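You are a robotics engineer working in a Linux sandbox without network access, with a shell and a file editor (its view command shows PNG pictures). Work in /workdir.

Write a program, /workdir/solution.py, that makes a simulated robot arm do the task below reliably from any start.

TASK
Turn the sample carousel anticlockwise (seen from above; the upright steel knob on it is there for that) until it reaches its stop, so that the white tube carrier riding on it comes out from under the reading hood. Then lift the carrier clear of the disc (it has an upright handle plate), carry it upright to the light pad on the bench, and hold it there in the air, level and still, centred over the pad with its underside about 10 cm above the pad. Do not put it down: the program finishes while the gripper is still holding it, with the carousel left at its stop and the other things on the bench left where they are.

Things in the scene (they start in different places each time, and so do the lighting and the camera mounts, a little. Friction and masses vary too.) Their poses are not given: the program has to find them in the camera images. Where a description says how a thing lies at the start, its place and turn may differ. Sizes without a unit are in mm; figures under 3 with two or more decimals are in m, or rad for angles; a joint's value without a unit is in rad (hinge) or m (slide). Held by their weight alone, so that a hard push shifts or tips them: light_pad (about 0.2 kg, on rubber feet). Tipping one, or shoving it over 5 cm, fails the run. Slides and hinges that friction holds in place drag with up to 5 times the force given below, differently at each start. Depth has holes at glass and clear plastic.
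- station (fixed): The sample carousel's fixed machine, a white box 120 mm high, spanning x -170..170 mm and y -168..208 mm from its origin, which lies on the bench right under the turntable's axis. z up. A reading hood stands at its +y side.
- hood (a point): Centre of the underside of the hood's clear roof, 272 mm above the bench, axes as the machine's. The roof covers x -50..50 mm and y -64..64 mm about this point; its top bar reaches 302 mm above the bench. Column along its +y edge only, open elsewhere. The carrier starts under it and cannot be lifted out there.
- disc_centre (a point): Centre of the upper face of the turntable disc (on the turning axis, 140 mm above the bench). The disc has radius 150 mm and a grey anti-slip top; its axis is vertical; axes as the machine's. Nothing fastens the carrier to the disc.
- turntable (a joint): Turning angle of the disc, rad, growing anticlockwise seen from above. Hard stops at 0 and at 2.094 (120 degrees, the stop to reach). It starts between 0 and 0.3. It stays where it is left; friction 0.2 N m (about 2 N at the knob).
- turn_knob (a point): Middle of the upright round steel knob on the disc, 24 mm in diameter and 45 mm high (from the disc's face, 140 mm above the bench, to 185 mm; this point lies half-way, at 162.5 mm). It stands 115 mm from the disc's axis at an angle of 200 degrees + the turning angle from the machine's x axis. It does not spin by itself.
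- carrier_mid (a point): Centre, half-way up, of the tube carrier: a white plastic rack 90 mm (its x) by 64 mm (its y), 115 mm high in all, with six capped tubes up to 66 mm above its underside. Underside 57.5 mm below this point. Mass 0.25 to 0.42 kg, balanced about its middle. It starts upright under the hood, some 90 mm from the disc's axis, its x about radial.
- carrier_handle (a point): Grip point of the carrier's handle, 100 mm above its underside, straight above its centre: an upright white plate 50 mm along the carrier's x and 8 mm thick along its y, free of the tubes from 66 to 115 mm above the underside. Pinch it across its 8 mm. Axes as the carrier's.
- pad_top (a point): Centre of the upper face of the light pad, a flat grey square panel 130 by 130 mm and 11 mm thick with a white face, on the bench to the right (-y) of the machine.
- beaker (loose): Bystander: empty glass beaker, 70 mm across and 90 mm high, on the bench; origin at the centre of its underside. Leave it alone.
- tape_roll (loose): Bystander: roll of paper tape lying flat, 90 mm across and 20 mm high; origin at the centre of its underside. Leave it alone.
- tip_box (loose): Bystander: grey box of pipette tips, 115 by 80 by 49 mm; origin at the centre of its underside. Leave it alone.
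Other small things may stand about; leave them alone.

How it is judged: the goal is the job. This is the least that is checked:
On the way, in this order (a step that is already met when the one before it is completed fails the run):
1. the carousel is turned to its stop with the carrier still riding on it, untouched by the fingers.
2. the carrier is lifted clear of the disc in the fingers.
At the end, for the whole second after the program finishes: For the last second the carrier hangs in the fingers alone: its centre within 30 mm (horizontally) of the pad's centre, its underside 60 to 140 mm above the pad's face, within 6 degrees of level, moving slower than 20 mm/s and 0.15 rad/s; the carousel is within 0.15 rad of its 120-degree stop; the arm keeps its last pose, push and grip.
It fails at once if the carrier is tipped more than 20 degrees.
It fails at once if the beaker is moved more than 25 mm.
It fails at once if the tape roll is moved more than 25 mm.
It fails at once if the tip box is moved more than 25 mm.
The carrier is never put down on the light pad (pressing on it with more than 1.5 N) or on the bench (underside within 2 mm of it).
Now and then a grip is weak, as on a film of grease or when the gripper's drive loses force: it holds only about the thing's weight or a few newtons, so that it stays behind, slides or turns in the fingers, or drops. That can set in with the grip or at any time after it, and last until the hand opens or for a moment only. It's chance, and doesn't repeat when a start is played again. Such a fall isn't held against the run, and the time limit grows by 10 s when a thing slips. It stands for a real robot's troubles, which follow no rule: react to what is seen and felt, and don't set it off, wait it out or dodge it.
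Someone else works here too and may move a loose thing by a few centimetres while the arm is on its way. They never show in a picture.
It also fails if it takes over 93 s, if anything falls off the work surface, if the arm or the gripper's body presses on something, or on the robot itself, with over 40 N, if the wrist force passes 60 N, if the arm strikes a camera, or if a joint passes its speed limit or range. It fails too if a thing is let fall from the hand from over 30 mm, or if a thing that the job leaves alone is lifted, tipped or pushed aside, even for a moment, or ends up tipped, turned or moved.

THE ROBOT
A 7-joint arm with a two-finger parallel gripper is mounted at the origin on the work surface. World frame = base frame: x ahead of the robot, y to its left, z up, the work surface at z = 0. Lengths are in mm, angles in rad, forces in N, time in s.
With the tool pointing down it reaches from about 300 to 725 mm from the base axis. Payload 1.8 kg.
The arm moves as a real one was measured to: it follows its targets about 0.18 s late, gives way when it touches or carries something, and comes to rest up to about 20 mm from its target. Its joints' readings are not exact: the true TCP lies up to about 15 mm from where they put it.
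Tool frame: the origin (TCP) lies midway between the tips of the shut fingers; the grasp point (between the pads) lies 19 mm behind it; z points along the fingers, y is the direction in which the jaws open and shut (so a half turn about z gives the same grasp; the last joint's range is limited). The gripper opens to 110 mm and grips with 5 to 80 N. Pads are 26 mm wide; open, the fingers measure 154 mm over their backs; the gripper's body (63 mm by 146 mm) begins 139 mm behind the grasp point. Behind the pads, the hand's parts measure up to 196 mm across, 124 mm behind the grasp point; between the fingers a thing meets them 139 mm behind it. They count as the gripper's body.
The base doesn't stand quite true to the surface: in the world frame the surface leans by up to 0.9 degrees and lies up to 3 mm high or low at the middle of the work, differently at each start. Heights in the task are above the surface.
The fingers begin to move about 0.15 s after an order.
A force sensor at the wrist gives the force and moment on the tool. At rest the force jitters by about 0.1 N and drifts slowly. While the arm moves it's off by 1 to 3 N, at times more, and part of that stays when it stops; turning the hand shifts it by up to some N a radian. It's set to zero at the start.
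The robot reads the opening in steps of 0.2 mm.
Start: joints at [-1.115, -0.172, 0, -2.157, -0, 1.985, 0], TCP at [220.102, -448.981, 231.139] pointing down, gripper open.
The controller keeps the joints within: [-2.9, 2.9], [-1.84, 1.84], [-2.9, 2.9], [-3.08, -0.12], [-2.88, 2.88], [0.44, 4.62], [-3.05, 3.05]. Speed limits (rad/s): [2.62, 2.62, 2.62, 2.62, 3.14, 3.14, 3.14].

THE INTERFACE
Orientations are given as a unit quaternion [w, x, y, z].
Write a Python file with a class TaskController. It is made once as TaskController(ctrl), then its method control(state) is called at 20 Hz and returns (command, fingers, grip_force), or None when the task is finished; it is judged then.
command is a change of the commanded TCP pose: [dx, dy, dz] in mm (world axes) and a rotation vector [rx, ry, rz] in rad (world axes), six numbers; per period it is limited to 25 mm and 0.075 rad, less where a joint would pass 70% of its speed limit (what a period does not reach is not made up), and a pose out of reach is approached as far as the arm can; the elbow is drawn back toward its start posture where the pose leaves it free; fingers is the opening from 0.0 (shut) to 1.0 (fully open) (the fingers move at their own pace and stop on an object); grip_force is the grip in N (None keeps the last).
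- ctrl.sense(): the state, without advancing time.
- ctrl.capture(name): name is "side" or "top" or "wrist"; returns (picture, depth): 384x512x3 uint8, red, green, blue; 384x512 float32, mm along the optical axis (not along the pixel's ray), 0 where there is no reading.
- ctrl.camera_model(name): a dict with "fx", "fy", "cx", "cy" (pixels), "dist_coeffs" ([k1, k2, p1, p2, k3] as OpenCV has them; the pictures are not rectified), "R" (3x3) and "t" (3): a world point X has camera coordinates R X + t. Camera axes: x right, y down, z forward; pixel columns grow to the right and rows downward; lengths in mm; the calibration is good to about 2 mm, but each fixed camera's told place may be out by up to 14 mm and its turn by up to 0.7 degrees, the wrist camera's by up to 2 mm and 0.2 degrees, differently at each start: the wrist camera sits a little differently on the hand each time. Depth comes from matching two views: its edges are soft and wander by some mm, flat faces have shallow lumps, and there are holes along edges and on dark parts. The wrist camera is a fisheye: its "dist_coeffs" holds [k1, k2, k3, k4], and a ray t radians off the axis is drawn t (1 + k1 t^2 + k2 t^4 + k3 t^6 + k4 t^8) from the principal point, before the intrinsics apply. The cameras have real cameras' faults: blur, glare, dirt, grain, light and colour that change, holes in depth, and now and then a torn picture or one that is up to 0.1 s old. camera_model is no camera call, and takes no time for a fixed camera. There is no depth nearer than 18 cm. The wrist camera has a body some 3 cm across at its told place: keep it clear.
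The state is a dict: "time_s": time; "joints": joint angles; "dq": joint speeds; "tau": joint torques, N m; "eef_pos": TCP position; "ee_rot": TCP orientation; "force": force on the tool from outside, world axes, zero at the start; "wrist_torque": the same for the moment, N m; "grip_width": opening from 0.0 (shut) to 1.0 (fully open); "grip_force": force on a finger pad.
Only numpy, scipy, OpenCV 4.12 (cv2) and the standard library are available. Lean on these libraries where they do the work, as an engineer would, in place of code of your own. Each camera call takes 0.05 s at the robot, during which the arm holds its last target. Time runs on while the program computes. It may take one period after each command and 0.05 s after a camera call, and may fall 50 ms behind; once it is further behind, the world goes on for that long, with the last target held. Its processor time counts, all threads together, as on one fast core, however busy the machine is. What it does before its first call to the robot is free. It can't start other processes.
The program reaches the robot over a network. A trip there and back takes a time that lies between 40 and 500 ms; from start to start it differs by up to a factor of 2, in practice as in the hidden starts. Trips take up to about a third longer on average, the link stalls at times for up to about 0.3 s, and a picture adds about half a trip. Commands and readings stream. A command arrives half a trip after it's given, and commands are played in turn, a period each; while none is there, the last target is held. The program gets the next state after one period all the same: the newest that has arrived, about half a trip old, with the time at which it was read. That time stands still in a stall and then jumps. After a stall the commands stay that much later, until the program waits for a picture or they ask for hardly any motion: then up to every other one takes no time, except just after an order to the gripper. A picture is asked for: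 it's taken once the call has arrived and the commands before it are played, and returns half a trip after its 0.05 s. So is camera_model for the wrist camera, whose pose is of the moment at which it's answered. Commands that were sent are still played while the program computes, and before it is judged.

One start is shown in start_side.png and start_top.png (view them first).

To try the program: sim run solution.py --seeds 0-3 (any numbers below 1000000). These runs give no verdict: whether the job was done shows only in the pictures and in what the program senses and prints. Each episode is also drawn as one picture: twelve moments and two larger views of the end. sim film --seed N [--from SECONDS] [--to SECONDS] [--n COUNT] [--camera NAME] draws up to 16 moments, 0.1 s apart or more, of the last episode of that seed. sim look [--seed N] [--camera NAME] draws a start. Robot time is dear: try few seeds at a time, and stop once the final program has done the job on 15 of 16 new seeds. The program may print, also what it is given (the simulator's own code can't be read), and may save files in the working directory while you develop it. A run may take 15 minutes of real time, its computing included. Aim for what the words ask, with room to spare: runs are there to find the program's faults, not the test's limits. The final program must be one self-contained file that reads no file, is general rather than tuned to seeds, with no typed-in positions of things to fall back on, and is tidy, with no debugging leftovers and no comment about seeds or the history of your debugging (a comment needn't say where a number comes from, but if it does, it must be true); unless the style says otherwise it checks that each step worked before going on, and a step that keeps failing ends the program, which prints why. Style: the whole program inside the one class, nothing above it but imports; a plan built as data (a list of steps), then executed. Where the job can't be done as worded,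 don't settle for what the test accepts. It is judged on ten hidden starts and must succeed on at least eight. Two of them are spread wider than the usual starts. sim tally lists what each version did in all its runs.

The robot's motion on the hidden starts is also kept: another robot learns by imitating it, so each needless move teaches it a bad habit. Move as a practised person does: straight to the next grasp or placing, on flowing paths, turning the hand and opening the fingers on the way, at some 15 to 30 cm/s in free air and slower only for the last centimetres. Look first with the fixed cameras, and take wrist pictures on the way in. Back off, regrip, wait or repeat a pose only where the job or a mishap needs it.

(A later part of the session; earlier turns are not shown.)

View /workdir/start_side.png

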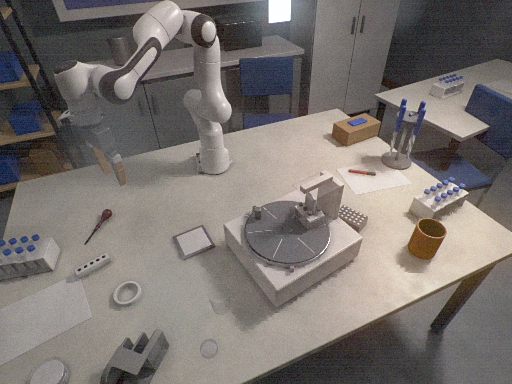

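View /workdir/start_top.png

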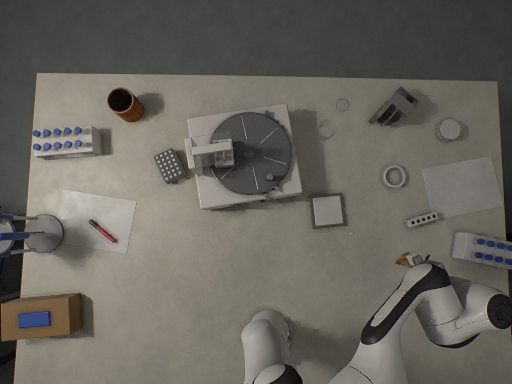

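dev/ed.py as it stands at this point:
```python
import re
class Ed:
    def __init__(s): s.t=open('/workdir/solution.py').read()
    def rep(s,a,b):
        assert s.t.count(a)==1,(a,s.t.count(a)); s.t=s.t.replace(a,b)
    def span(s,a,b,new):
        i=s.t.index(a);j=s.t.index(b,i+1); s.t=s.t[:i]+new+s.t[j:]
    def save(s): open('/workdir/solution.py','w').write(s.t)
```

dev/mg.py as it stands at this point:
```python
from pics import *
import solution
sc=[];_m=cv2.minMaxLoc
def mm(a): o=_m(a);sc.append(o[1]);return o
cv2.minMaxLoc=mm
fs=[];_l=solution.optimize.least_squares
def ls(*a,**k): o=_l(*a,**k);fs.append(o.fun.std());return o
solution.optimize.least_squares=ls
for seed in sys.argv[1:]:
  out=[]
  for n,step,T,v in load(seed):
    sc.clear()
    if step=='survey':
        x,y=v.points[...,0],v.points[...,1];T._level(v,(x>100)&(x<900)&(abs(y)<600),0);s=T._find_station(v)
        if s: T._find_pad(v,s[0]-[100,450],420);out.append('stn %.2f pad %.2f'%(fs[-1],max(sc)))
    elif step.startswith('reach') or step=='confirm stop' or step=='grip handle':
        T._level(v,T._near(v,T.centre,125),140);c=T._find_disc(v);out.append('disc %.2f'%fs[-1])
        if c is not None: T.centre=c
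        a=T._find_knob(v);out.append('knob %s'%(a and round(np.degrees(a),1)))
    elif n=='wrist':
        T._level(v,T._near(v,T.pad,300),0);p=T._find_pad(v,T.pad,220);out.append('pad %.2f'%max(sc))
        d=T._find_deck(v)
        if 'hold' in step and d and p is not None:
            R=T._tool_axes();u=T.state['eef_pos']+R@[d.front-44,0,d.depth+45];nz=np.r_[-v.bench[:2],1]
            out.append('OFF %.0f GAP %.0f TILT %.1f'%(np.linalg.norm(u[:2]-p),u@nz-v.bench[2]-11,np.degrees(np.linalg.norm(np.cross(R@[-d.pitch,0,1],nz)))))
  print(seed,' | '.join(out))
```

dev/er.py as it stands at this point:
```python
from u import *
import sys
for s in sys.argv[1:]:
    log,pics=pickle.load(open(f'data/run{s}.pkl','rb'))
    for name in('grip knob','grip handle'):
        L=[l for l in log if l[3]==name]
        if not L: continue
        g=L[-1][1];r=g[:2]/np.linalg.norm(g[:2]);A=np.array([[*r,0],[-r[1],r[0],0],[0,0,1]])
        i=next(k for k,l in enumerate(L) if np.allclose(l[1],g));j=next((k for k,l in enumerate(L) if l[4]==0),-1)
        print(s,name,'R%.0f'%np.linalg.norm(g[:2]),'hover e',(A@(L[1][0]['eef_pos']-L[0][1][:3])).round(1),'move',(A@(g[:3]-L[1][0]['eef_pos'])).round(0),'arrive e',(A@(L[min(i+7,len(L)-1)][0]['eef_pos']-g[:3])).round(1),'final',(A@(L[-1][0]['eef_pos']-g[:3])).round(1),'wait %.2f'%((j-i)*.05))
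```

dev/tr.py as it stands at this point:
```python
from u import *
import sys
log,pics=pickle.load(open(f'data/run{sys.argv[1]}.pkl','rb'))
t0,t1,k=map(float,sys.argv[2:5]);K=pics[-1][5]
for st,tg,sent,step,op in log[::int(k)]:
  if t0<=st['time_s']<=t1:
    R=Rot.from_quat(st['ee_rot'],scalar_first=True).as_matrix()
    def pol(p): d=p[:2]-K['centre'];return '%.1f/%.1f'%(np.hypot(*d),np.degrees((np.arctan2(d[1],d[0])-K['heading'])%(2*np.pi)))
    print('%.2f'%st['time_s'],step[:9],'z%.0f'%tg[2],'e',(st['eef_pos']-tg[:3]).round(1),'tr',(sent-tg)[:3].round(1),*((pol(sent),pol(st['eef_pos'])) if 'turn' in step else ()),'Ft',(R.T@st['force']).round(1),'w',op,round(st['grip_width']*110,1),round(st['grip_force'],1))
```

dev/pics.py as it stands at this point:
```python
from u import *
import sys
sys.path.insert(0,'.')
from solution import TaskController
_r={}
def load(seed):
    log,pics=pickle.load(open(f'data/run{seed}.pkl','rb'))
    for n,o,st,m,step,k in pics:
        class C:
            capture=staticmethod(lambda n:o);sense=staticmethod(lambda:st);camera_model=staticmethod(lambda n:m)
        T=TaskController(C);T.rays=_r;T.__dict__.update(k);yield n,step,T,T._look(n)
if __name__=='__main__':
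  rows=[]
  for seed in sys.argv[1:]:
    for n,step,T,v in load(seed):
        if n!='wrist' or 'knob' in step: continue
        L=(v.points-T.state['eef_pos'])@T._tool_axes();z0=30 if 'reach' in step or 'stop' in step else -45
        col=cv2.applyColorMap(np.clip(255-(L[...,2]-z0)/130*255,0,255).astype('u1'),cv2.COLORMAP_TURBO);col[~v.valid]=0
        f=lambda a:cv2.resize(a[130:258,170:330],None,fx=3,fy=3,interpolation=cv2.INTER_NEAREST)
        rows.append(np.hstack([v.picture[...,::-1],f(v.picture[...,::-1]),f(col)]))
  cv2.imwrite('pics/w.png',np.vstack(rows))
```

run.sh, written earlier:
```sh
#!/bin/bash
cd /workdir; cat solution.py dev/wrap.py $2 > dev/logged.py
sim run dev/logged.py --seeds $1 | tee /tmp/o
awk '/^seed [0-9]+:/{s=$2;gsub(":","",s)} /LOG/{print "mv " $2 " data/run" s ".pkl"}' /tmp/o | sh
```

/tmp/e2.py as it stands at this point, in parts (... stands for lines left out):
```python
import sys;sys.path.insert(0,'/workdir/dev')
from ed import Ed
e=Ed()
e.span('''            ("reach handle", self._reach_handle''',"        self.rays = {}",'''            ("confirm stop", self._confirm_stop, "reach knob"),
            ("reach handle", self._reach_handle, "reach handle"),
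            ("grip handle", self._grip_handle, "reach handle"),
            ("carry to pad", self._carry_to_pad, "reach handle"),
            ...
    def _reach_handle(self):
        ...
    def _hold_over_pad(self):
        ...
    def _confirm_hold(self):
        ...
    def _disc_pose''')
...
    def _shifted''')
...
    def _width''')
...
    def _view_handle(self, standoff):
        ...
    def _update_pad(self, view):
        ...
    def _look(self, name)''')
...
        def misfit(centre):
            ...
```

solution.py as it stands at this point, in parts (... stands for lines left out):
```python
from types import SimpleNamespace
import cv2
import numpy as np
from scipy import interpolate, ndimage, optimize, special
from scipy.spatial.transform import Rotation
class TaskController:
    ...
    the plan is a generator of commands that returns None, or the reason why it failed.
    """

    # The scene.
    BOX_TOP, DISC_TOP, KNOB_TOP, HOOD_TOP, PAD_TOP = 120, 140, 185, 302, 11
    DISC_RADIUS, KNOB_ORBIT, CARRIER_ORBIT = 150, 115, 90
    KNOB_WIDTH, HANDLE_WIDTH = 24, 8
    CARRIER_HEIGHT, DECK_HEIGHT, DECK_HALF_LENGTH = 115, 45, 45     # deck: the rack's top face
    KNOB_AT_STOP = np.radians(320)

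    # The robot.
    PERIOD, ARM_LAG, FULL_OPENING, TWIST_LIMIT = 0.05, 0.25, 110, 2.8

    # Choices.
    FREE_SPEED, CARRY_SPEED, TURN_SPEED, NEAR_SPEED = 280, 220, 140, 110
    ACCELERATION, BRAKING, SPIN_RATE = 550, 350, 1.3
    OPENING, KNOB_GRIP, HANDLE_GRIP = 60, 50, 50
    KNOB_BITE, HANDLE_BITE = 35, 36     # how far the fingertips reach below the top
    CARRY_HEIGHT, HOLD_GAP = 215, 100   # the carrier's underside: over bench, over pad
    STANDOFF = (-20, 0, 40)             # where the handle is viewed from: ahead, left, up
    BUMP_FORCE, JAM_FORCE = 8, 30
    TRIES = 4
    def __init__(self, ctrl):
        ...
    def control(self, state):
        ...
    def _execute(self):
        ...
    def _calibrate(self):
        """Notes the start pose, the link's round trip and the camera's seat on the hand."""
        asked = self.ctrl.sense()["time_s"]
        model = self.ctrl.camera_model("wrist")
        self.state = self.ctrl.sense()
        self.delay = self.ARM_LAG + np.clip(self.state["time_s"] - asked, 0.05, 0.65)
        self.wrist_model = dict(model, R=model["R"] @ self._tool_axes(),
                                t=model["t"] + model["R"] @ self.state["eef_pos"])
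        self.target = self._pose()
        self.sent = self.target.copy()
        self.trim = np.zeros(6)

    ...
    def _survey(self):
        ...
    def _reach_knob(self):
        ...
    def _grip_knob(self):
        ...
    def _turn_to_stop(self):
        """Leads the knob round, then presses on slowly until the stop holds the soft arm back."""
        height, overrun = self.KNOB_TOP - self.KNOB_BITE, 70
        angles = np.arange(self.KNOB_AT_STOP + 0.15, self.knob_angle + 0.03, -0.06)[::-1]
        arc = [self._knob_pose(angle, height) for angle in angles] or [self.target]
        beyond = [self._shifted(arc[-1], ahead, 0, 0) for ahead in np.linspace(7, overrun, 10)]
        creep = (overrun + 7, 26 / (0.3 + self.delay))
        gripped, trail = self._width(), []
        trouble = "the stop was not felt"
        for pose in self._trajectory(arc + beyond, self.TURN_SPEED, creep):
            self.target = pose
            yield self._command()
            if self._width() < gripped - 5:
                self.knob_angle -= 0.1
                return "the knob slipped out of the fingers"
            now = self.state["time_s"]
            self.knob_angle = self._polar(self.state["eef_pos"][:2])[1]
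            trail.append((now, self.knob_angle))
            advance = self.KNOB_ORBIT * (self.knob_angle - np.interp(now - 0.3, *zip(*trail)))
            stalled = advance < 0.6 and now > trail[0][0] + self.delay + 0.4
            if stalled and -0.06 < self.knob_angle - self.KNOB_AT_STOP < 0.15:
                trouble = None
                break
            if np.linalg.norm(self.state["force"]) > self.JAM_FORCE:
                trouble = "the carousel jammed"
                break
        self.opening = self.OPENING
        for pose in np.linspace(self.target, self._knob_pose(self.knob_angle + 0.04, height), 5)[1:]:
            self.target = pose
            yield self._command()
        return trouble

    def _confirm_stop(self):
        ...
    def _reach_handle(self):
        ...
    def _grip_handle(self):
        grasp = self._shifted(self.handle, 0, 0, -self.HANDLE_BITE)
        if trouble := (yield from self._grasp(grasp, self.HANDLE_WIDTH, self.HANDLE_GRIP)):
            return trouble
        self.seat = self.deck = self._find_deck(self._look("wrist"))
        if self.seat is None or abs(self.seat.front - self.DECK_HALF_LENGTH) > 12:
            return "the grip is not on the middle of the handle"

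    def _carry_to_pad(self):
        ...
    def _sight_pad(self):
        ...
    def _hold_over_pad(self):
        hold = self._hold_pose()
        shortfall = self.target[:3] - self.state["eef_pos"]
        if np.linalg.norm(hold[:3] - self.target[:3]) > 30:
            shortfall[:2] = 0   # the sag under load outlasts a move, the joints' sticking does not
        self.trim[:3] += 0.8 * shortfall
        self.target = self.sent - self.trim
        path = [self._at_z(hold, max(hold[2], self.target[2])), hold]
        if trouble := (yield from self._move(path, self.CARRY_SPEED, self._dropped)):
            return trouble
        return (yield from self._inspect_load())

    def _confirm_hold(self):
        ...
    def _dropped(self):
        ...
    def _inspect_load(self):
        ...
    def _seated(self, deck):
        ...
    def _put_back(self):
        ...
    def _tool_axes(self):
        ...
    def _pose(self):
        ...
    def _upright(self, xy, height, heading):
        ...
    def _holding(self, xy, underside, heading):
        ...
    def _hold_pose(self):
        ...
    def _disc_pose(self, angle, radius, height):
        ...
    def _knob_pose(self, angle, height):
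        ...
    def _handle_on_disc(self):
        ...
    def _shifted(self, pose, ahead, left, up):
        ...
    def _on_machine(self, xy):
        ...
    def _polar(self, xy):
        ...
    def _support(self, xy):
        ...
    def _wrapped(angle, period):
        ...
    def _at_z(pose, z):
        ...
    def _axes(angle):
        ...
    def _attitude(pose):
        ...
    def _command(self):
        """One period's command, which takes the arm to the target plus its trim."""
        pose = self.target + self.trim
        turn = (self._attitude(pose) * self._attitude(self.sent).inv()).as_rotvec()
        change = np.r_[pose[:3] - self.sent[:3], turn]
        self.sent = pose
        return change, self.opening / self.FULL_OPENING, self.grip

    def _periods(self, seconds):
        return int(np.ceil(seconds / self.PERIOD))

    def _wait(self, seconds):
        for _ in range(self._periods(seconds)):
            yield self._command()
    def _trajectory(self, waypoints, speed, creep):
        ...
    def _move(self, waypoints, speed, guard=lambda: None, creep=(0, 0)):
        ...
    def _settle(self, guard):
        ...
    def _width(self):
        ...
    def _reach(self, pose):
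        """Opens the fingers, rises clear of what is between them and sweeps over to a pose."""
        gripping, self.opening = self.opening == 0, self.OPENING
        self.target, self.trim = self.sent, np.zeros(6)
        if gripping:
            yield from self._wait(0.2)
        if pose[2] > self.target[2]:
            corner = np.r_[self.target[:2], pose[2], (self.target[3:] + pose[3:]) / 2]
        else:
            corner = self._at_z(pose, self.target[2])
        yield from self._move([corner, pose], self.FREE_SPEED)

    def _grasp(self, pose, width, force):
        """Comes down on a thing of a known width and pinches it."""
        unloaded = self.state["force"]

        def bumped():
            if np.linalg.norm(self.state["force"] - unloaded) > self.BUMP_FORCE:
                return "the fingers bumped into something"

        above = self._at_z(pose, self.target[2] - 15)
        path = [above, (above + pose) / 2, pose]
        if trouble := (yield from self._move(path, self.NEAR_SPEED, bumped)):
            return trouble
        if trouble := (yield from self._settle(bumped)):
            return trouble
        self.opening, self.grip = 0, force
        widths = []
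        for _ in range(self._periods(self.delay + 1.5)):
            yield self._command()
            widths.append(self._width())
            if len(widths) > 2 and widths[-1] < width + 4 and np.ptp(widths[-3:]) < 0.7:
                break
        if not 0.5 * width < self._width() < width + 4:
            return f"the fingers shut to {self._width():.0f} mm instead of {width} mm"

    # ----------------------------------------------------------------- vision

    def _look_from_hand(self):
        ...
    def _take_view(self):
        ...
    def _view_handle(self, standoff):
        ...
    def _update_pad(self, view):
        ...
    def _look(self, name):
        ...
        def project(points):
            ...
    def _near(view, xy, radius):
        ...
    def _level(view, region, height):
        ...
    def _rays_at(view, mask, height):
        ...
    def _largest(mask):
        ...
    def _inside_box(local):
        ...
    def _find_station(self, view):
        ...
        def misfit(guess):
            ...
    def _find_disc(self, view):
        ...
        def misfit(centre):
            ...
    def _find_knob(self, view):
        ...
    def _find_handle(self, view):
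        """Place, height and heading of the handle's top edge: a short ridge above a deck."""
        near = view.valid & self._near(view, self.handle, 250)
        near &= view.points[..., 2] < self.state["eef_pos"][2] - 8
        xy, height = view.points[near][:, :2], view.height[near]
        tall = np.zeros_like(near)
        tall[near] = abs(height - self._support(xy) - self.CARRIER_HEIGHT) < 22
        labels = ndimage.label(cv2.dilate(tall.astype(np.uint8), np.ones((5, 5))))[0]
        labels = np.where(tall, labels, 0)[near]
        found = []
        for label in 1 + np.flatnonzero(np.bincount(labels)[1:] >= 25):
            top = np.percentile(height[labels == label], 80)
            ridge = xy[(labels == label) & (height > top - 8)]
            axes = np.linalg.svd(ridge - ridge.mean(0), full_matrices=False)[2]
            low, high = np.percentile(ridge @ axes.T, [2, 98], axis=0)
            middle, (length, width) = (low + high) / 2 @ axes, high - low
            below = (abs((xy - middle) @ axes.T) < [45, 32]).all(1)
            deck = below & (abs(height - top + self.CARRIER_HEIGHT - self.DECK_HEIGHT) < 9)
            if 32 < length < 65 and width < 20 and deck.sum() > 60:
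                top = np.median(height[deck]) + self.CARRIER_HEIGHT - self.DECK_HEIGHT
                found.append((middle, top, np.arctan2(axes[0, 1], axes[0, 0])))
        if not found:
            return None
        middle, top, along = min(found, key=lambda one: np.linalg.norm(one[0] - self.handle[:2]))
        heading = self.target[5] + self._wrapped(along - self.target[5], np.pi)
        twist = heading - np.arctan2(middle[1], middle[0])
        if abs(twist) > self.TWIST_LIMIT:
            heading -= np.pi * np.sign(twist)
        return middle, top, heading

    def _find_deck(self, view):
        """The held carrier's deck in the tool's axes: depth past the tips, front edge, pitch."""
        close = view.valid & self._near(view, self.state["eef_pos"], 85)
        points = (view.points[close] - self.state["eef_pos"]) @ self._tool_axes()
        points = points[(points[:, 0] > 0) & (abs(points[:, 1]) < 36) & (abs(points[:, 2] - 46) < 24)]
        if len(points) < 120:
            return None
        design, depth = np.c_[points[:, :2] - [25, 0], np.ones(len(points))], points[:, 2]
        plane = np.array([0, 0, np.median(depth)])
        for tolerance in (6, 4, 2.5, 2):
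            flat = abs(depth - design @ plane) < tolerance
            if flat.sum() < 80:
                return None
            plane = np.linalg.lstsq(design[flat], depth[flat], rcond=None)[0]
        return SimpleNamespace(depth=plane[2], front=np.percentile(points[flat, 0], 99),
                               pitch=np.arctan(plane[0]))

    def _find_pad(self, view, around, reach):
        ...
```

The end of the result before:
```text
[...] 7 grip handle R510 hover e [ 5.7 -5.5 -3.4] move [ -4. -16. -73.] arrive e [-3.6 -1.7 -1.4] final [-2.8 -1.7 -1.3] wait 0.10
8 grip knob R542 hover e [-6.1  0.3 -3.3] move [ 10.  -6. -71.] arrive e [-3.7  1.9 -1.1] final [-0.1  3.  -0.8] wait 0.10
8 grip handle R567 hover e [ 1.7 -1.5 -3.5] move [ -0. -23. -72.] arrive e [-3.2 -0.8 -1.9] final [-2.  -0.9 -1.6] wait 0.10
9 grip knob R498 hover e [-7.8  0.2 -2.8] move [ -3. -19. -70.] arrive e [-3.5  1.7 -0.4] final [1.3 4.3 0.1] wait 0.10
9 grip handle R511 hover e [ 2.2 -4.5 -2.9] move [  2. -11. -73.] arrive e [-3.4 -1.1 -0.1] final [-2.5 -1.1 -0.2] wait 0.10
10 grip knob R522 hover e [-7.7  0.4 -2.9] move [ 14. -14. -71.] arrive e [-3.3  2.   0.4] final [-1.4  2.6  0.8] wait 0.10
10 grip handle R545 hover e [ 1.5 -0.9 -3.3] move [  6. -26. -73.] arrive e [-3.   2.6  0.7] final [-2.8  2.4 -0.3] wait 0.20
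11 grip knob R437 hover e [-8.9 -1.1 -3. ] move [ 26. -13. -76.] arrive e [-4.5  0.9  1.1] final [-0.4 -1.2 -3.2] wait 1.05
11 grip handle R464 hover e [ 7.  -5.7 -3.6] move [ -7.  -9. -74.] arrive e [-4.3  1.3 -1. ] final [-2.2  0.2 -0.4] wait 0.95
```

```bash
cd /workdir; cat > /tmp/e3.py <<'E'
import sys;sys.path.insert(0,'/workdir/dev')
from ed import Ed
e=Ed()
e.rep('''        asked = self.ctrl.sense()["time_s"]
''','''        self.ctrl.camera_model("wrist")     # starts the state's clock, for timing the next call
        asked = self.ctrl.sense()["time_s"]
''')
e.rep("\n    # Choices.","    DESCENT_DRIFT = 3.5     # joint friction leaves a descending hand this much nearer the base\n\n    # Choices.")
e.rep("        above = self._at_z(pose, self.target[2] - 15)\n","        self._retrim(np.r_[self.DESCENT_DRIFT * pose[:2] / np.linalg.norm(pose[:2]), 0])\n        above = self._at_z(pose, self.target[2] - 15)\n")
e.rep("        self.trim[:3] += 0.8 * shortfall\n        self.target = self.sent - self.trim\n","        self._retrim(self.trim[:3] + 0.8 * shortfall)\n")
e.rep("        self.target, self.trim = self.sent, np.zeros(6)\n","        self._retrim(0)\n")
e.rep("            yield from self._wait(0.2)\n","            yield from self._wait(0.05)\n")
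e.rep("    def _periods",'''    def _retrim(self, offset):
        """Sets the trim without a jump: the next move blends it in."""
        self.trim[:3] = offset
        self.target = self.sent - self.trim

    def _periods''')
e.rep('''        self.opening = self.OPENING
        for pose in np.linspace(self.target, self._knob_pose(self.knob_angle + 0.04, height), 5)[1:]:
''','''        # Ease off, so that the hand does not spring forward when it opens.
        self._retrim(0)
        eased = np.r_[self._knob_pose(self.knob_angle + 0.02, height)[:3], self.target[3:]]
        for pose in np.linspace(self.target, eased, 5)[1:]:
''')
e.rep('''instead of {width} mm"
''','''instead of {width} mm"
        if self.state["grip_force"] < 0.3 * force:
            return "the grip is weak"
''')
e.span("        middle, top, along = min(found","    def _find_deck",'''        middle, deck, along = min(found, key=lambda one: np.linalg.norm(one[0] - self.handle[:2]))
        heading = self.target[5] + self._wrapped(along - self.target[5], np.pi)
        # The deck's front edge is sharper than the ridge's ends, if it is in view.
        axes = self._axes(heading)
        local = (xy[abs(height - deck) < 3] - middle) @ axes.T
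        local = local[(abs(local) < [60, 36]).all(1)]
        ahead = np.percentile(local[:, 0], 99) - self.DECK_FRONT if len(local) else np.inf
        if abs(ahead) < 7:
            middle = middle + ahead * axes[0]
        twist = heading - np.arctan2(middle[1], middle[0])
        if abs(twist) > self.TWIST_LIMIT:
            heading -= np.pi * np.sign(twist)
        return middle, deck + self.CARRIER_HEIGHT - self.DECK_HEIGHT, heading

''')
e.rep('''                top = np.median(height[deck]) + self.CARRIER_HEIGHT - self.DECK_HEIGHT
                found.append((middle, top, np''','''                found.append((middle, np.median(height[deck]), np''')
e.rep("    CARRIER_HEIGHT, DECK_HEIGHT, DECK_HALF_LENGTH = 115, 45, 45     # deck: the rack's top face\n","    CARRIER_HEIGHT, DECK_HEIGHT = 115, 45   # the deck is the rack's top face\n    DECK_FRONT = 43                         # from its middle to its end, as depth shows it\n")
e.rep("self.DECK_HALF_LENGTH","self.DECK_FRONT")
e.save()
E
python3 /tmp/e3.py && dev/run.sh 12-21 | grep -v -E "LOG|drawn|_find_(stat|knob|pad|disc)|printed" ; python3 dev/mg.py $(seq 12 21); python3 dev/er.py $(seq 12 21)
```

```text
seed 12: ran (19.91 s, 0.1 s of it while the program computed)
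  peaks (forces smoothed over 0.04 s; joint_speed as a share of its limit): {'wrist_N': 13.31, 'joint_speed': 0.48}
      _find_handle [533.046  61.482 254.187  -1.72 ]
      _find_deck [31.787 41.731  0.016]
      _find_deck [31.664 41.685  0.028]
      _find_deck [31.697 41.791  0.029]
    Done: the carousel is at its stop and the carrier is held over the pad.
    survey 0.1 | reach knob 0.4 | grip knob 4.1 | turn to stop 5.8 | confirm stop 8.8 | reach handle 11.8 | grip handle 11.8 | carry to pad 13.8 | sight pad 16.5 | hold over pad 16.5 | confirm hold 18.4 delay 0.35 end [ 454.047 -296.236  198.869] [-0.154  0.225 -3.755] 49.99707864571826
seed 13: ran (22.48 s, 0.1 s of it while the program computed)
  peaks (forces smoothed over 0.04 s; joint_speed as a share of its limit): {'wrist_N': 12.9, 'joint_speed': 0.45}; upsets: ['light_pad was moved 32 mm at 18.7 s']
      _find_handle [511.376  90.34  253.906  -1.094]
      _find_deck [33.287 41.377  0.023]
      _find_deck [33.331 41.458  0.018]
      _find_deck [33.368 41.46   0.014]
    'confirm hold' failed: the carrier is 29 mm from its place. Going on from 'hold over pad'.
      _find_deck [33.441 41.464  0.013]
    Done: the carousel is at its stop and the carrier is held over the pad.
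    survey 0.1 | reach knob 0.4 | grip knob 4.1 | turn to stop 5.8 | confirm stop 8.9 | reach handle 11.9 | grip handle 11.9 | carry to pad 14.1 | sight pad 17.6 | hold over pad 17.6 | confirm hold 19.6 | hold over pad 19.6 | confirm hold 20.9 delay 0.34 end [ 429.568 -451.657  198.856] [ 0.557  0.206 -4.338] 49.99349863479438
seed 14: ran (23.92 s, 0.1 s of it while the program computed)
  peaks (forces smoothed over 0.04 s; joint_speed as a share of its limit): {'wrist_N': 23.31, 'joint_speed': 0.52}
      _find_handle [655.575  40.641 254.238  -0.57 ]
      _find_deck [34.584 42.709  0.042]
      _find_deck [34.546 42.736  0.039]
      _find_deck [34.547 42.416  0.043]
    Done: the carousel is at its stop and the carrier is held over the pad.
    survey 0.1 | reach knob 0.3 | grip knob 4.1 | turn to stop 6.0 | confirm stop 9.5 | reach handle 12.6 | grip handle 12.6 | carry to pad 16.8 | sight pad 20.3 | hold over pad 20.3 | confirm hold 22.4 delay 0.33 end [ 394.365 -427.303  198.79 ] [-0.035  0.126 -2.676] 49.989544693471544
seed 15: ran (20.97 s, 0.09 s of it while the program computed)
  peaks (forces smoothed over 0.04 s; joint_speed as a share of its limit): {'wrist_N': 16.37, 'joint_speed': 0.49}
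      _find_handle [437.103 155.13  253.961  -1.791]
      _find_deck [32.069 43.228  0.02 ]
      _find_deck [32.132 43.169  0.023]
      _find_deck [32.208 43.372  0.017]
    Done: the carousel is at its stop and the carrier is held over the pad.
    survey 0.2 | reach knob 0.5 | grip knob 4.2 | turn to stop 6.0 | confirm stop 9.1 | reach handle 12.5 | grip handle 12.5 | carry to pad 14.7 | sight pad 17.4 | hold over pad 17.4 | confirm hold 19.3 delay 0.37 end [ 514.382 -206.924  191.81 ] [-0.032 -0.056 -3.519] 49.99899858825504
seed 16: ran (18.71 s, 0.07 s of it while the program computed)
  peaks (forces smoothed over 0.04 s; joint_speed as a share of its limit): {'wrist_N': 9.84, 'joint_speed': 0.42}; upsets: ['light_pad was moved 20 mm at 1.5 s']
      _find_handle [577.241 -72.577 254.244  -1.225]
      _find_deck [31.225 41.659  0.006]
      _find_deck [31.199 41.737  0.001]
      _find_deck [31.214 41.669  0.005]
    Done: the carousel is at its stop and the carrier is held over the pad.
    survey 0.1 | reach knob 0.3 | grip knob 3.5 | turn to stop 5.2 | confirm stop 7.9 | reach handle 11.1 | grip handle 11.1 | carry to pad 13.1 | sight pad 15.4 | hold over pad 15.4 | confirm hold 17.2 delay 0.33 end [ 447.107 -282.274  198.836] [-0.174  0.165 -3.038] 49.999699526492
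seed 17: ran (20.09 s, 0.1 s of it while the program computed)
  peaks (forces smoothed over 0.04 s; joint_speed as a share of its limit): {'wrist_N': 13.02, 'joint_speed': 0.44}
      _find_handle [495.063  94.663 254.013  -0.895]
      _find_deck [33.26  41.122  0.009]
      _find_deck [33.39  41.173  0.011]
      _find_deck [33.292 39.897  0.012]
    Done: the carousel is at its stop and the carrier is held over the pad.
    survey 0.1 | reach knob 0.3 | grip knob 3.9 | turn to stop 5.7 | confirm stop 8.8 | reach handle 11.8 | grip handle 11.8 | carry to pad 13.8 | sight pad 16.7 | hold over pad 16.7 | confirm hold 18.6 delay 0.32 end [ 339.174 -267.843  195.512] [-0.015  0.187 -3.277] 49.99021783860371
seed 18: ran (25.79 s, 0.1 s of it while the program computed)
  peaks (forces smoothed over 0.04 s; joint_speed as a share of its limit): {'wrist_N': 11.47, 'joint_speed': 0.45}; upsets: ['light_pad was moved 35 mm at 22.3 s']
      _find_handle [497.195  43.004 254.303  -1.385]
      _find_deck [33.172 39.625  0.016]
    'carry to pad' failed: the carrier slipped out of the fingers. Going on from 'reach handle'.
      _find_handle [498.783  43.592 253.975  -1.399]
      _find_deck [33.765 37.975  0.031]
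      _find_deck [33.7   37.899  0.023]
      _find_deck [33.655 37.87   0.021]
    'confirm hold' failed: the carrier is 37 mm from its place. Going on from 'hold over pad'.
      _find_deck [33.699 37.916  0.017]
    Done: the carousel is at its stop and the carrier is held over the pad.
    survey 0.2 | reach knob 0.4 | grip knob 4.0 | turn to stop 5.8 | confirm stop 8.6 | reach handle 11.8 | grip handle 11.8 | carry to pad 14.0 | reach handle 14.8 | grip handle 16.4 | carry to pad 18.4 | sight pad 21.0 | hold over pad 21.0 | confirm hold 22.9 | hold over pad 22.9 | confirm hold 24.2 delay 0.35 end [ 443.089 -252.182  194.453] [ 0.191 -0.17  -2.453] 49.98075319808322
seed 19: ran (21.03 s, 0.09 s of it while the program computed)
  peaks (forces smoothed over 0.04 s; joint_speed as a share of its limit): {'wrist_N': 11.01, 'joint_speed': 0.47}
      _find_handle [489.332 141.266 254.384  -1.487]
      _find_deck [33.07  37.053  0.029]
      _find_deck [33.012 37.813  0.031]
      _find_deck [33.004 36.493  0.046]
    Done: the carousel is at its stop and the carrier is held over the pad.
    survey 0.3 | reach knob 0.5 | grip knob 4.3 | turn to stop 6.2 | confirm stop 9.0 | reach handle 12.1 | grip handle 12.1 | carry to pad 14.1 | sight pad 17.7 | hold over pad 17.7 | confirm hold 19.5 delay 0.47 end [ 439.264 -411.82   193.079] [ 0.242  0.182 -3.428] 50.00012070558245
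seed 20: ran (21.06 s, 0.08 s of it while the program computed)
  peaks (forces smoothed over 0.04 s; joint_speed as a share of its limit): {'wrist_N': 11.14, 'joint_speed': 0.43}; upsets: ['light_pad was moved 26 mm at 17.2 s']
      _find_handle [591.804 -68.566 254.084  -1.167]
      _find_deck [31.547 41.726  0.006]
      _find_deck [31.615 41.713  0.008]
      _find_deck [31.563 41.704  0.012]
    'confirm hold' failed: the carrier is 29 mm from its place. Going on from 'hold over pad'.
      _find_deck [31.667 41.801  0.014]
    Done: the carousel is at its stop and the carrier is held over the pad.
    survey 0.2 | reach knob 0.4 | grip knob 3.8 | turn to stop 5.5 | confirm stop 8.4 | reach handle 11.5 | grip handle 11.5 | carry to pad 13.6 | sight pad 16.3 | hold over pad 16.3 | confirm hold 18.2 | hold over pad 18.2 | confirm hold 19.4 delay 0.34 end [ 545.45  -386.637  200.797] [ 0.151  0.16  -3.792] 49.998481847333096
seed 21: ran (20.3 s, 0.08 s of it while the program computed)
  peaks (forces smoothed over 0.04 s; joint_speed as a share of its limit): {'wrist_N': 11.55, 'joint_speed': 0.47}
      _find_handle [561.185  77.276 253.906  -1.39 ]
      _find_deck [31.739 43.149  0.01 ]
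      _find_deck [31.667 43.154  0.008]
      _find_deck [31.636 43.132  0.018]
    Done: the carousel is at its stop and the carrier is held over the pad.
    survey 0.2 | reach knob 0.5 | grip knob 4.1 | turn to stop 5.9 | confirm stop 8.7 | reach handle 12.0 | grip handle 12.0 | carry to pad 14.1 | sight pad 16.8 | hold over pad 16.8 | confirm hold 18.7 delay 0.38 end [ 537.36  -260.031  200.238] [ 0.185 -0.153 -3.309] 49.991789428575366
10 run
12 stn 0.08 pad 0.77 | disc 0.13 | knob 207.6 | disc 0.16 | knob 319.4 | disc 0.15 | knob 319.0 | pad 0.75 | pad 0.55 | OFF 2 GAP 102 TILT 1.9
13 stn 0.08 pad 0.79 | disc 0.16 | knob 203.8 | disc 0.16 | knob 318.9 | disc 0.16 | knob 318.8 | pad 0.70 | pad 0.59 | OFF 27 GAP 102 TILT 2.1 | pad 0.58 | OFF 9 GAP 101 TILT 1.8
14 stn 0.09 pad 0.83 | disc 0.13 | knob 211.0 | disc 0.15 | knob 319.1 | disc 0.16 | knob 318.9 | pad 0.71 | pad 0.63 | OFF 9 GAP 101 TILT 3.0
15 stn 0.08 pad 0.83 | disc 0.13 | knob 211.1 | disc 0.16 | knob 318.7 | disc 0.15 | knob 318.5 | pad 0.70 | pad 0.53 | OFF 5 GAP 102 TILT 1.5
16 stn 0.09 pad 0.75 | disc 0.13 | knob 210.5 | disc 0.15 | knob 318.8 | disc 0.16 | knob 318.4 | pad 0.69 | pad 0.56 | OFF 4 GAP 101 TILT 1.3
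17 stn 0.07 pad 0.72 | disc 0.14 | knob 204.5 | disc 0.16 | knob 319.0 | disc 0.16 | knob 318.7 | pad 0.78 | pad 0.58 | OFF 6 GAP 103 TILT 1.5
18 stn 0.08 pad 0.83 | disc 0.13 | knob 217.8 | disc 0.15 | knob 318.5 | disc 0.15 | knob 318.6 | disc 0.15 | knob 318.8 | disc 0.15 | knob 318.9 | pad 0.76 | pad 0.50 | OFF 36 GAP 103 TILT 1.6 | pad 0.59 | OFF 9 GAP 97 TILT 1.5
19 stn 0.08 pad 0.65 | disc 0.14 | knob 206.1 | disc 0.16 | knob 318.6 | disc 0.15 | knob 318.2 | pad 0.84 | pad 0.63 | OFF 5 GAP 102 TILT 3.1
20 stn 0.09 pad 0.87 | disc 0.14 | knob 207.9 | disc 0.16 | knob 319.0 | disc 0.16 | knob 319.1 | pad 0.72 | pad 0.46 | OFF 28 GAP 101 TILT 1.7 | pad 0.54 | OFF 2 GAP 100 TILT 2.0
21 stn 0.08 pad 0.80 | disc 0.13 | knob 212.3 | disc 0.17 | knob 319.3 | disc 0.17 | knob 319.7 | pad 0.75 | pad 0.58 | OFF 3 GAP 102 TILT 1.7
12 grip knob R515 hover e [-5.4 -0.4 -3. ] move [ 10. -21. -69.] arrive e [-0.9  1.6 -0.8] final [-1.8  1.9 -0.7] wait 0.05
12 grip handle R537 hover e [10.3 -4.5 -4.1] move [-19. -22. -73.] arrive e [ 1.4  0.3 -2.3] final [ 1.6  0.2 -2.7] wait 0.05
13 grip knob R492 hover e [-5.2 -0.4 -2.8] move [ -2. -23. -68.] arrive e [-0.4  1.9 -0.6] final [ 1.6  2.1 -0. ] wait 0.10
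13 grip handle R519 hover e [ 6.3 -4.9 -2.9] move [  2. -12. -74.] arrive e [ 0.6  1.4 -1.5] final [ 1.6  1.4 -1.2] wait 0.05
14 grip knob R665 hover e [ 2.2 -0.6 -4.7] move [ 12. -28. -68.] arrive e [ 2.   1.3 -2.9] final [ 3.   2.4 -3. ] wait 0.10
14 grip handle R657 hover e [-22.7  -2.  -10.8] move [ 39.  -5. -65.] arrive e [-26.6  -3.3  -9.5] final [-2.5  0.8  0.1] wait 2.25
15 grip knob R437 hover e [-5.4 -1.3 -2.8] move [ 11. -18. -71.] arrive e [-1.   0.9 -0. ] final [-2.3  1.3  1.1] wait 0.15
15 grip handle R464 hover e [10.8 -4.9 -4. ] move [-24. -21. -74.] arrive e [ 0.   0.6 -1.9] final [ 0.3  1.2 -2.1] wait 0.10
16 grip knob R571 hover e [-0.2  1.6 -3.7] move [ 20.  -7. -66.] arrive e [ 1.   2.7 -1.8] final [ 0.8  2.2 -1.9] wait 0.05
16 grip handle R582 hover e [ 5.6  1.7 -3.3] move [ 11. -20. -73.] arrive e [ 1.5  1.4 -2.1] final [ 1.8  1.  -2.5] wait 0.05
17 grip knob R476 hover e [-5.3 -0.6 -2.6] move [ 25. -26. -68.] arrive e [-0.1  1.5 -0.2] final [0.2 1.6 0. ] wait 0.05
17 grip handle R504 hover e [ 7.9 -5.2 -2.9] move [  8. -19. -75.] arrive e [ 0.7  0.3 -1.2] final [ 1.6  0.4 -1. ] wait 0.05
18 grip knob R490 hover e [-5.   0.3 -2.7] move [  7. -20. -68.] arrive e [ 0.   1.7 -0.4] final [ 0.9  2.2 -0.1] wait 0.10
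18 grip handle R501 hover e [ 8.6 -7.  -3.2] move [ -0. -16. -73.] arrive e [ 0.3 -1.8 -1.3] final [ 1.  -1.9 -1.1] wait -1.75
19 grip knob R486 hover e [-5.7 -0.8 -2.8] move [ -1. -27. -71.] arrive e [-0.7  1.5 -0.5] final [-1.9  1.7 -0.3] wait 0.10
19 grip handle R509 hover e [ 9.4 -7.  -3.6] move [-10.  -9. -74.] arrive e [-0.1 -3.2 -1.2] final [ 0.1 -3.4 -1.5] wait 0.05
20 grip knob R568 hover e [ 0.6  1.4 -3.8] move [ 10.  -6. -66.] arrive e [ 0.5  2.1 -1.6] final [ 0.9  2.1 -1.6] wait 0.05
20 grip handle R596 hover e [ 5.5  1.8 -3.5] move [ 17. -24. -72.] arrive e [ 1.6  2.8 -2.1] final [ 1.8  2.4 -2.6] wait 0.10
21 grip knob R539 hover e [-1.3  0.6 -3.6] move [ -3. -20. -68.] arrive e [-0.2  2.  -1.1] final [ 0.   1.9 -1.1] wait 0.10
21 grip handle R566 hover e [ 5.2 -1.3 -3.7] move [ -0. -20. -73.] arrive e [ 0.7  2.2 -2.1] final [ 1.1  2.4 -2.2] wait 0.10
```

```bash
cd /workdir; grep -A8 "seed 14: ran" /tmp/o | tail -6; python3 dev/tr.py 14 7.3 10.4 3; echo; python3 dev/tr.py 18 13.4 15.4 2
cat > /tmp/k.py <<'E'
import sys;sys.path.insert(0,'/workdir/dev')
from pics import *
from scipy import ndimage
log,_=pickle.load(open('data/run14.pkl','rb'))
def fk(q):
    a=[0,0,0,82.5,-82.5,0,88];d=[333,0,316,0,384,0,107];al=np.array([0,-1,1,1,-1,1,1])*np.pi/2;T=np.eye(4)
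    for i in range(7):
        A=np.eye(4);A[:3,:3]=Rot.from_euler('x',al[i]).as_matrix();A[0,3]=a[i];B=np.eye(4);B[:3,:3]=Rot.from_euler('z',q[i]).as_matrix();B[2,3]=d[i];T=T@A@B
    return T
for st,tg,sent,step,op in log[::4]:
    if 7<st['time_s']<11.5: print('%.1f'%st['time_s'],'Rsent %.0f R %.0f'%(np.hypot(*sent[:2]),np.hypot(*st['eef_pos'][:2])),st['joints'].round(2),np.linalg.norm(fk(st['joints'])[:3,3]-st['eef_pos']).round(1))
for s in range(12,22):
  o=[]
  for n,step,T,v in load(s):
    if step=='confirm stop':
        T._level(v,T._near(v,T.centre,135),140);m,top,h=T._find_handle(v);A=T._axes(h)
        k=v.valid&T._near(v,m,50)&(abs(v.height-(top-49))<3.5);L=(v.points[...,:2]-m)@A.T;k&=abs(L[...,1])>10
    elif step=='grip handle':
        d=T._find_deck(v);L=(v.points-T.state['eef_pos'])@T._tool_axes();k=v.valid&(abs(L[...,2]-d.depth+21)<3.5)&(abs(L[...,1])>10)&(abs(L[...,1])<35)&(L[...,0]>12)&(L[...,0]<50);o.append('| front %.1f'%d.front)
    else: continue
    lab,c=ndimage.label(k);o+=sorted(round(float(L[lab==i][:,0].mean()),1) for i in range(1,c+1) if (lab==i).sum()>20)
  print(s,*o)
E
python3 /tmp/k.py
```

```bash
cd /workdir; cp $(ls -t pics/film_*_14.png | head -1) pics/cur.png
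```

View /workdir/pics/cur.png

```text
      _find_station [694.939 144.528   0.707]
      _find_knob 3.6400134165583036
      _find_pad [ 403.689 -399.222]
      _find_disc [701.871 117.162]
      _find_knob 3.682117790299909
      _find_knob 5.571102915624828
7.35 turn to s z159 e [-34.8 -41.8  -4.2] tr [3.5 0.  0. ] 117.7/297.0 111.9/268.5 Ft [  2.3   6.  -11.6] w 0 20.4 50.0
7.50 turn to s z159 e [-29.4 -51.6  -2.6] tr [3.5 0.  0. ] 117.9/307.1 112.7/276.4 Ft [-0.1  1.8 -0.2] w 0 20.4 50.0
7.62 turn to s z158 e [-21.7 -58.2  -1.9] tr [3.5 0.  0. ] 118.2/316.5 113.0/284.7 Ft [ 0.7  3.4 -1. ] w 0 20.4 50.1
7.79 turn to s z158 e [-12.6 -56.5  -1.3] tr [3.5 0.  0. ] 118.4/323.0 113.4/293.7 Ft [-0.4 10.  -0.3] w 0 20.4 50.3
7.94 turn to s z158 e [ -6.9 -53.4  -1.1] tr [3.5 0.  0. ] 118.4/326.7 113.8/299.6 Ft [-1.5 13.6  0.5] w 0 20.7 50.9
8.10 turn to s z158 e [ -1.7 -46.8  -1. ] tr [3.5 0.  0. ] 118.5/329.7 114.4/306.4 Ft [-2.9 16.2  0.6] w 0 20.9 51.1
8.25 turn to s z157 e [  1.9 -41.9  -1. ] tr [3.5 0.  0. ] 118.8/332.7 115.0/312.0 Ft [-3.5 17.4  0.6] w 0 20.9 51.3
8.39 turn to s z157 e [  3.9 -41.1  -0.9] tr [3.5 0.  0. ] 119.4/335.6 115.3/315.5 Ft [-5.2 16.6  0.3] w 0 20.9 51.1
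8.54 turn to s z157 e [  5.4 -42.6  -0.9] tr [3.5 0.  0. ] 120.3/338.5 115.6/317.8 Ft [-6.4 17.3  0.7] w 0 20.9 51.2
8.70 turn to s z157 e [  6.6 -45.4  -0.8] tr [3.5 0.  0. ] 121.5/341.4 115.8/319.4 Ft [-7.4 18.3  0.5] w 0 21.2 51.2
8.85 turn to s z157 e [  7.8 -47.8  -0.9] tr [3.5 0.  0. ] 123.0/344.2 116.1/321.2 Ft [-8.  18.2  1.1] w 0 21.2 51.2
8.99 turn to s z157 e [  8.8 -49.8  -0.9] tr [3.5 0.  0. ] 124.8/346.9 116.3/323.3 Ft [-10.3  18.7   2.1] w 0 21.2 51.1
9.14 turn to s z157 e [  9.8 -55.7  -0.8] tr [3.5 0.  0. ] 126.9/349.5 116.4/323.3 Ft [-11.3  17.9   1.4] w 0 21.2 51.1
9.30 turn to s z158 e [  5.6 -45.3  -0.8] tr [0. 0. 0.] 122.6/345.2 116.4/323.4 Ft [-13.1  17.8   1.3] w 0 21.2 51.1
9.45 turn to s z158 e [ 1.6 -2.1 -1. ] tr [0. 0. 0.] 115.0/324.6 116.4/323.4 Ft [-14.8  17.7   1.7] w 0 21.2 51.1
9.60 confirm s z158 e [ 1.8 -2.9 -1.4] tr [0. 0. 0.] Ft [-9.  15.6  0.4] w 60 21.2 51.2
9.75 confirm s z162 e [ 2.1 -3.5 -5.9] tr [0. 0. 0.] Ft [ 1.3 12.8 -2.9] w 60 21.2 51.3
9.90 confirm s z173 e [ -5.8  -6.3 -20.9] tr [0. 0. 0.] Ft [-0.6 -1.   0.3] w 60 50.5 0.0
10.04 confirm s z190 e [-10.4  -4.8 -39.9] tr [0. 0. 0.] Ft [-0.3  0.1  0.1] w 60 59.5 0.0
10.19 confirm s z210 e [ -9.4  -0.6 -57.7] tr [0. 0. 0.] Ft [1.7 5.7 6.6] w 60 60.0 3.0
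10.35 confirm s z229 e [ -1.9   3.8 -68.5] tr [0. 0. 0.] Ft [2.1 6.5 6.7] w 60 60.0 3.3

13.45 grip hand z227 e [ 0.3  0.3 -1.4] tr [3.5 0.3 0. ] Ft [-0.1 -0.  -0.1] w 0 40.3 0.0
13.55 grip hand z227 e [ 0.4  0.3 -1.4] tr [3.5 0.3 0. ] Ft [ 0.   1.6 -1.3] w 0 7.5 6.5
13.65 grip hand z227 e [ 1.   0.3 -1.2] tr [3.5 0.3 0. ] Ft [-0.4  0.7 -1.5] w 0 6.0 50.0
14.01 carry to  z228 e [ 1.   0.4 -2. ] tr [3.5 0.3 0. ] Ft [-0.2  0.8 -0.4] w 0 7.5 9.8
14.11 carry to  z231 e [ 1.   0.4 -5.4] tr [3.5 0.3 0. ] Ft [-0.1  0.7 -0.5] w 0 7.5 9.8
14.21 carry to  z239 e [  1.1   0.7 -13.6] tr [3.5 0.3 0. ] Ft [-0.   0.7 -0.5] w 0 7.5 9.8
14.31 carry to  z253 e [  1.3   1.7 -27.3] tr [3.5 0.3 0. ] Ft [-0.3  0.7 -0.5] w 0 7.5 9.8
14.41 carry to  z271 e [  2.1   4.8 -45.4] tr [3.5 0.3 0. ] Ft [-0.2  0.8 -0.1] w 0 7.5 9.8
14.51 carry to  z290 e [  4.9  13.1 -62.7] tr [3.5 0.3 0. ] Ft [-0.   0.7  1.3] w 0 7.5 9.8
14.61 carry to  z301 e [  9.7  28.1 -68. ] tr [3.5 0.3 0. ] Ft [-0.9  0.6  2.4] w 0 7.5 9.8
14.70 carry to  z305 e [ 14.7  47.  -59.5] tr [3.5 0.3 0. ] Ft [-0.6  1.4  2.1] w 0 7.0 9.8
14.81 reach han z305 e [ 13.1  52.4 -39.2] tr [0. 0. 0.] Ft [-1.4 -0.  -0.2] w 60 2.5 0.0
14.91 reach han z305 e [ 12.2  41.1 -20.2] tr [0. 0. 0.] Ft [-1.  -0.9  0. ] w 60 0.5 0.0
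15.01 reach han z305 e [ 9.1 20.5 -7.8] tr [0. 0. 0.] Ft [-0.2  0.2 -0.4] w 60 0.5 0.0
15.11 reach han z305 e [ 4.9 -5.3 -2.3] tr [0. 0. 0.] Ft [ 2.5  0.7 -1.3] w 60 5.2 0.0
15.22 reach han z305 e [  2.2 -27.   -1.1] tr [0. 0. 0.] Ft [ 2.1 -0.1  0.4] w 60 42.3 0.0
15.31 reach han z304 e [  0.2 -40.7  -1.3] tr [0. 0. 0.] Ft [ 0.9 -0.2  0.2] w 60 57.5 0.0
7.2 Rsent 802 R 758 [-0.06  0.72  0.15 -1.11 -0.14  1.84 -0.45] 241.3
7.4 Rsent 817 R 776 [-0.01  0.87  0.16 -0.84 -0.17  1.71 -0.66] 241.3
7.6 Rsent 826 R 794 [ 0.03  0.99  0.14 -0.62 -0.17  1.64 -0.86] 241.3
7.8 Rsent 829 R 807 [ 0.07  1.05  0.11 -0.54 -0.16  1.63 -1.08] 241.3
8.0 Rsent 830 R 815 [ 0.1   1.07  0.1  -0.5  -0.15  1.64 -1.25] 241.3
8.2 Rsent 830 R 821 [ 0.12  1.08  0.1  -0.49 -0.15  1.66 -1.37] 241.3
8.4 Rsent 830 R 824 [ 0.13  1.08  0.1  -0.49 -0.15  1.67 -1.44] 241.3
8.6 Rsent 830 R 826 [ 0.14  1.08  0.1  -0.49 -0.15  1.67 -1.46] 241.3
8.8 Rsent 831 R 826 [ 0.14  1.08  0.1  -0.49 -0.15  1.67 -1.46] 241.3
9.0 Rsent 831 R 827 [ 0.15  1.08  0.09 -0.49 -0.15  1.68 -1.46] 241.3
9.2 Rsent 832 R 827 [ 0.16  1.08  0.08 -0.49 -0.15  1.68 -1.46] 241.3
9.4 Rsent 827 R 828 [ 0.16  1.08  0.08 -0.49 -0.16  1.68 -1.46] 241.3
9.6 Rsent 826 R 828 [ 0.17  1.08  0.08 -0.49 -0.16  1.68 -1.46] 241.3
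9.8 Rsent 826 R 827 [ 0.12  1.06  0.16 -0.53 -0.19  1.69 -1.46] 241.3
10.0 Rsent 824 R 813 [ 0.11  1.04  0.16 -0.58 -0.18  1.68 -1.46] 241.3
10.2 Rsent 818 R 809 [ 0.11  1.03  0.16 -0.58 -0.17  1.66 -1.41] 241.3
10.4 Rsent 807 R 809 [ 0.13  1.04  0.13 -0.53 -0.14  1.63 -1.25] 241.3
10.6 Rsent 791 R 806 [ 0.13  1.01  0.11 -0.51 -0.14  1.6  -1.02] 241.3
10.8 Rsent 769 R 793 [ 0.14  0.92  0.08 -0.59 -0.11  1.58 -0.76] 241.3
11.0 Rsent 743 R 772 [ 0.15  0.8   0.04 -0.73 -0.08  1.59 -0.51] 241.3
11.2 Rsent 713 R 751 [ 0.16  0.68  0.   -0.89 -0.06  1.62 -0.27] 241.3
11.4 Rsent 683 R 726 [ 0.18  0.55 -0.04 -1.06 -0.05  1.65 -0.02] 241.3
12 -25.6 -25.1 -0.5 0.9 25.7 26.0 | front 41.7 24.1 24.4
13 -27.1 -1.4 -0.7 24.8 25.5 | front 41.4 23.3 23.6
14 -28.1 -26.3 -1.5 -0.6 24.3 25.2 | front 42.7 24.3 24.7
15 -27.3 -27.1 -1.0 -0.4 24.9 25.1 | front 43.2 25.3 25.3
16 -27.0 -26.9 -1.3 -0.9 24.7 25.3 | front 41.7 23.1 23.2
17 -27.1 -25.2 -0.7 -0.5 24.7 25.6 | front 41.1 22.5 22.9
18 -27.1 -2.6 -1.2 23.6 23.9 | front 39.6 21.7 22.2 | front 38.0 19.5 20.2
19 -26.9 -0.1 -0.0 24.0 25.4 | front 37.1 19.4 19.6
20 -27.8 -27.2 -2.3 -1.3 24.2 24.5 | front 41.7 23.8 24.2
21 -27.4 -26.0 -1.3 -0.1 24.6 26.1 | front 43.1 24.7 25.2
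```

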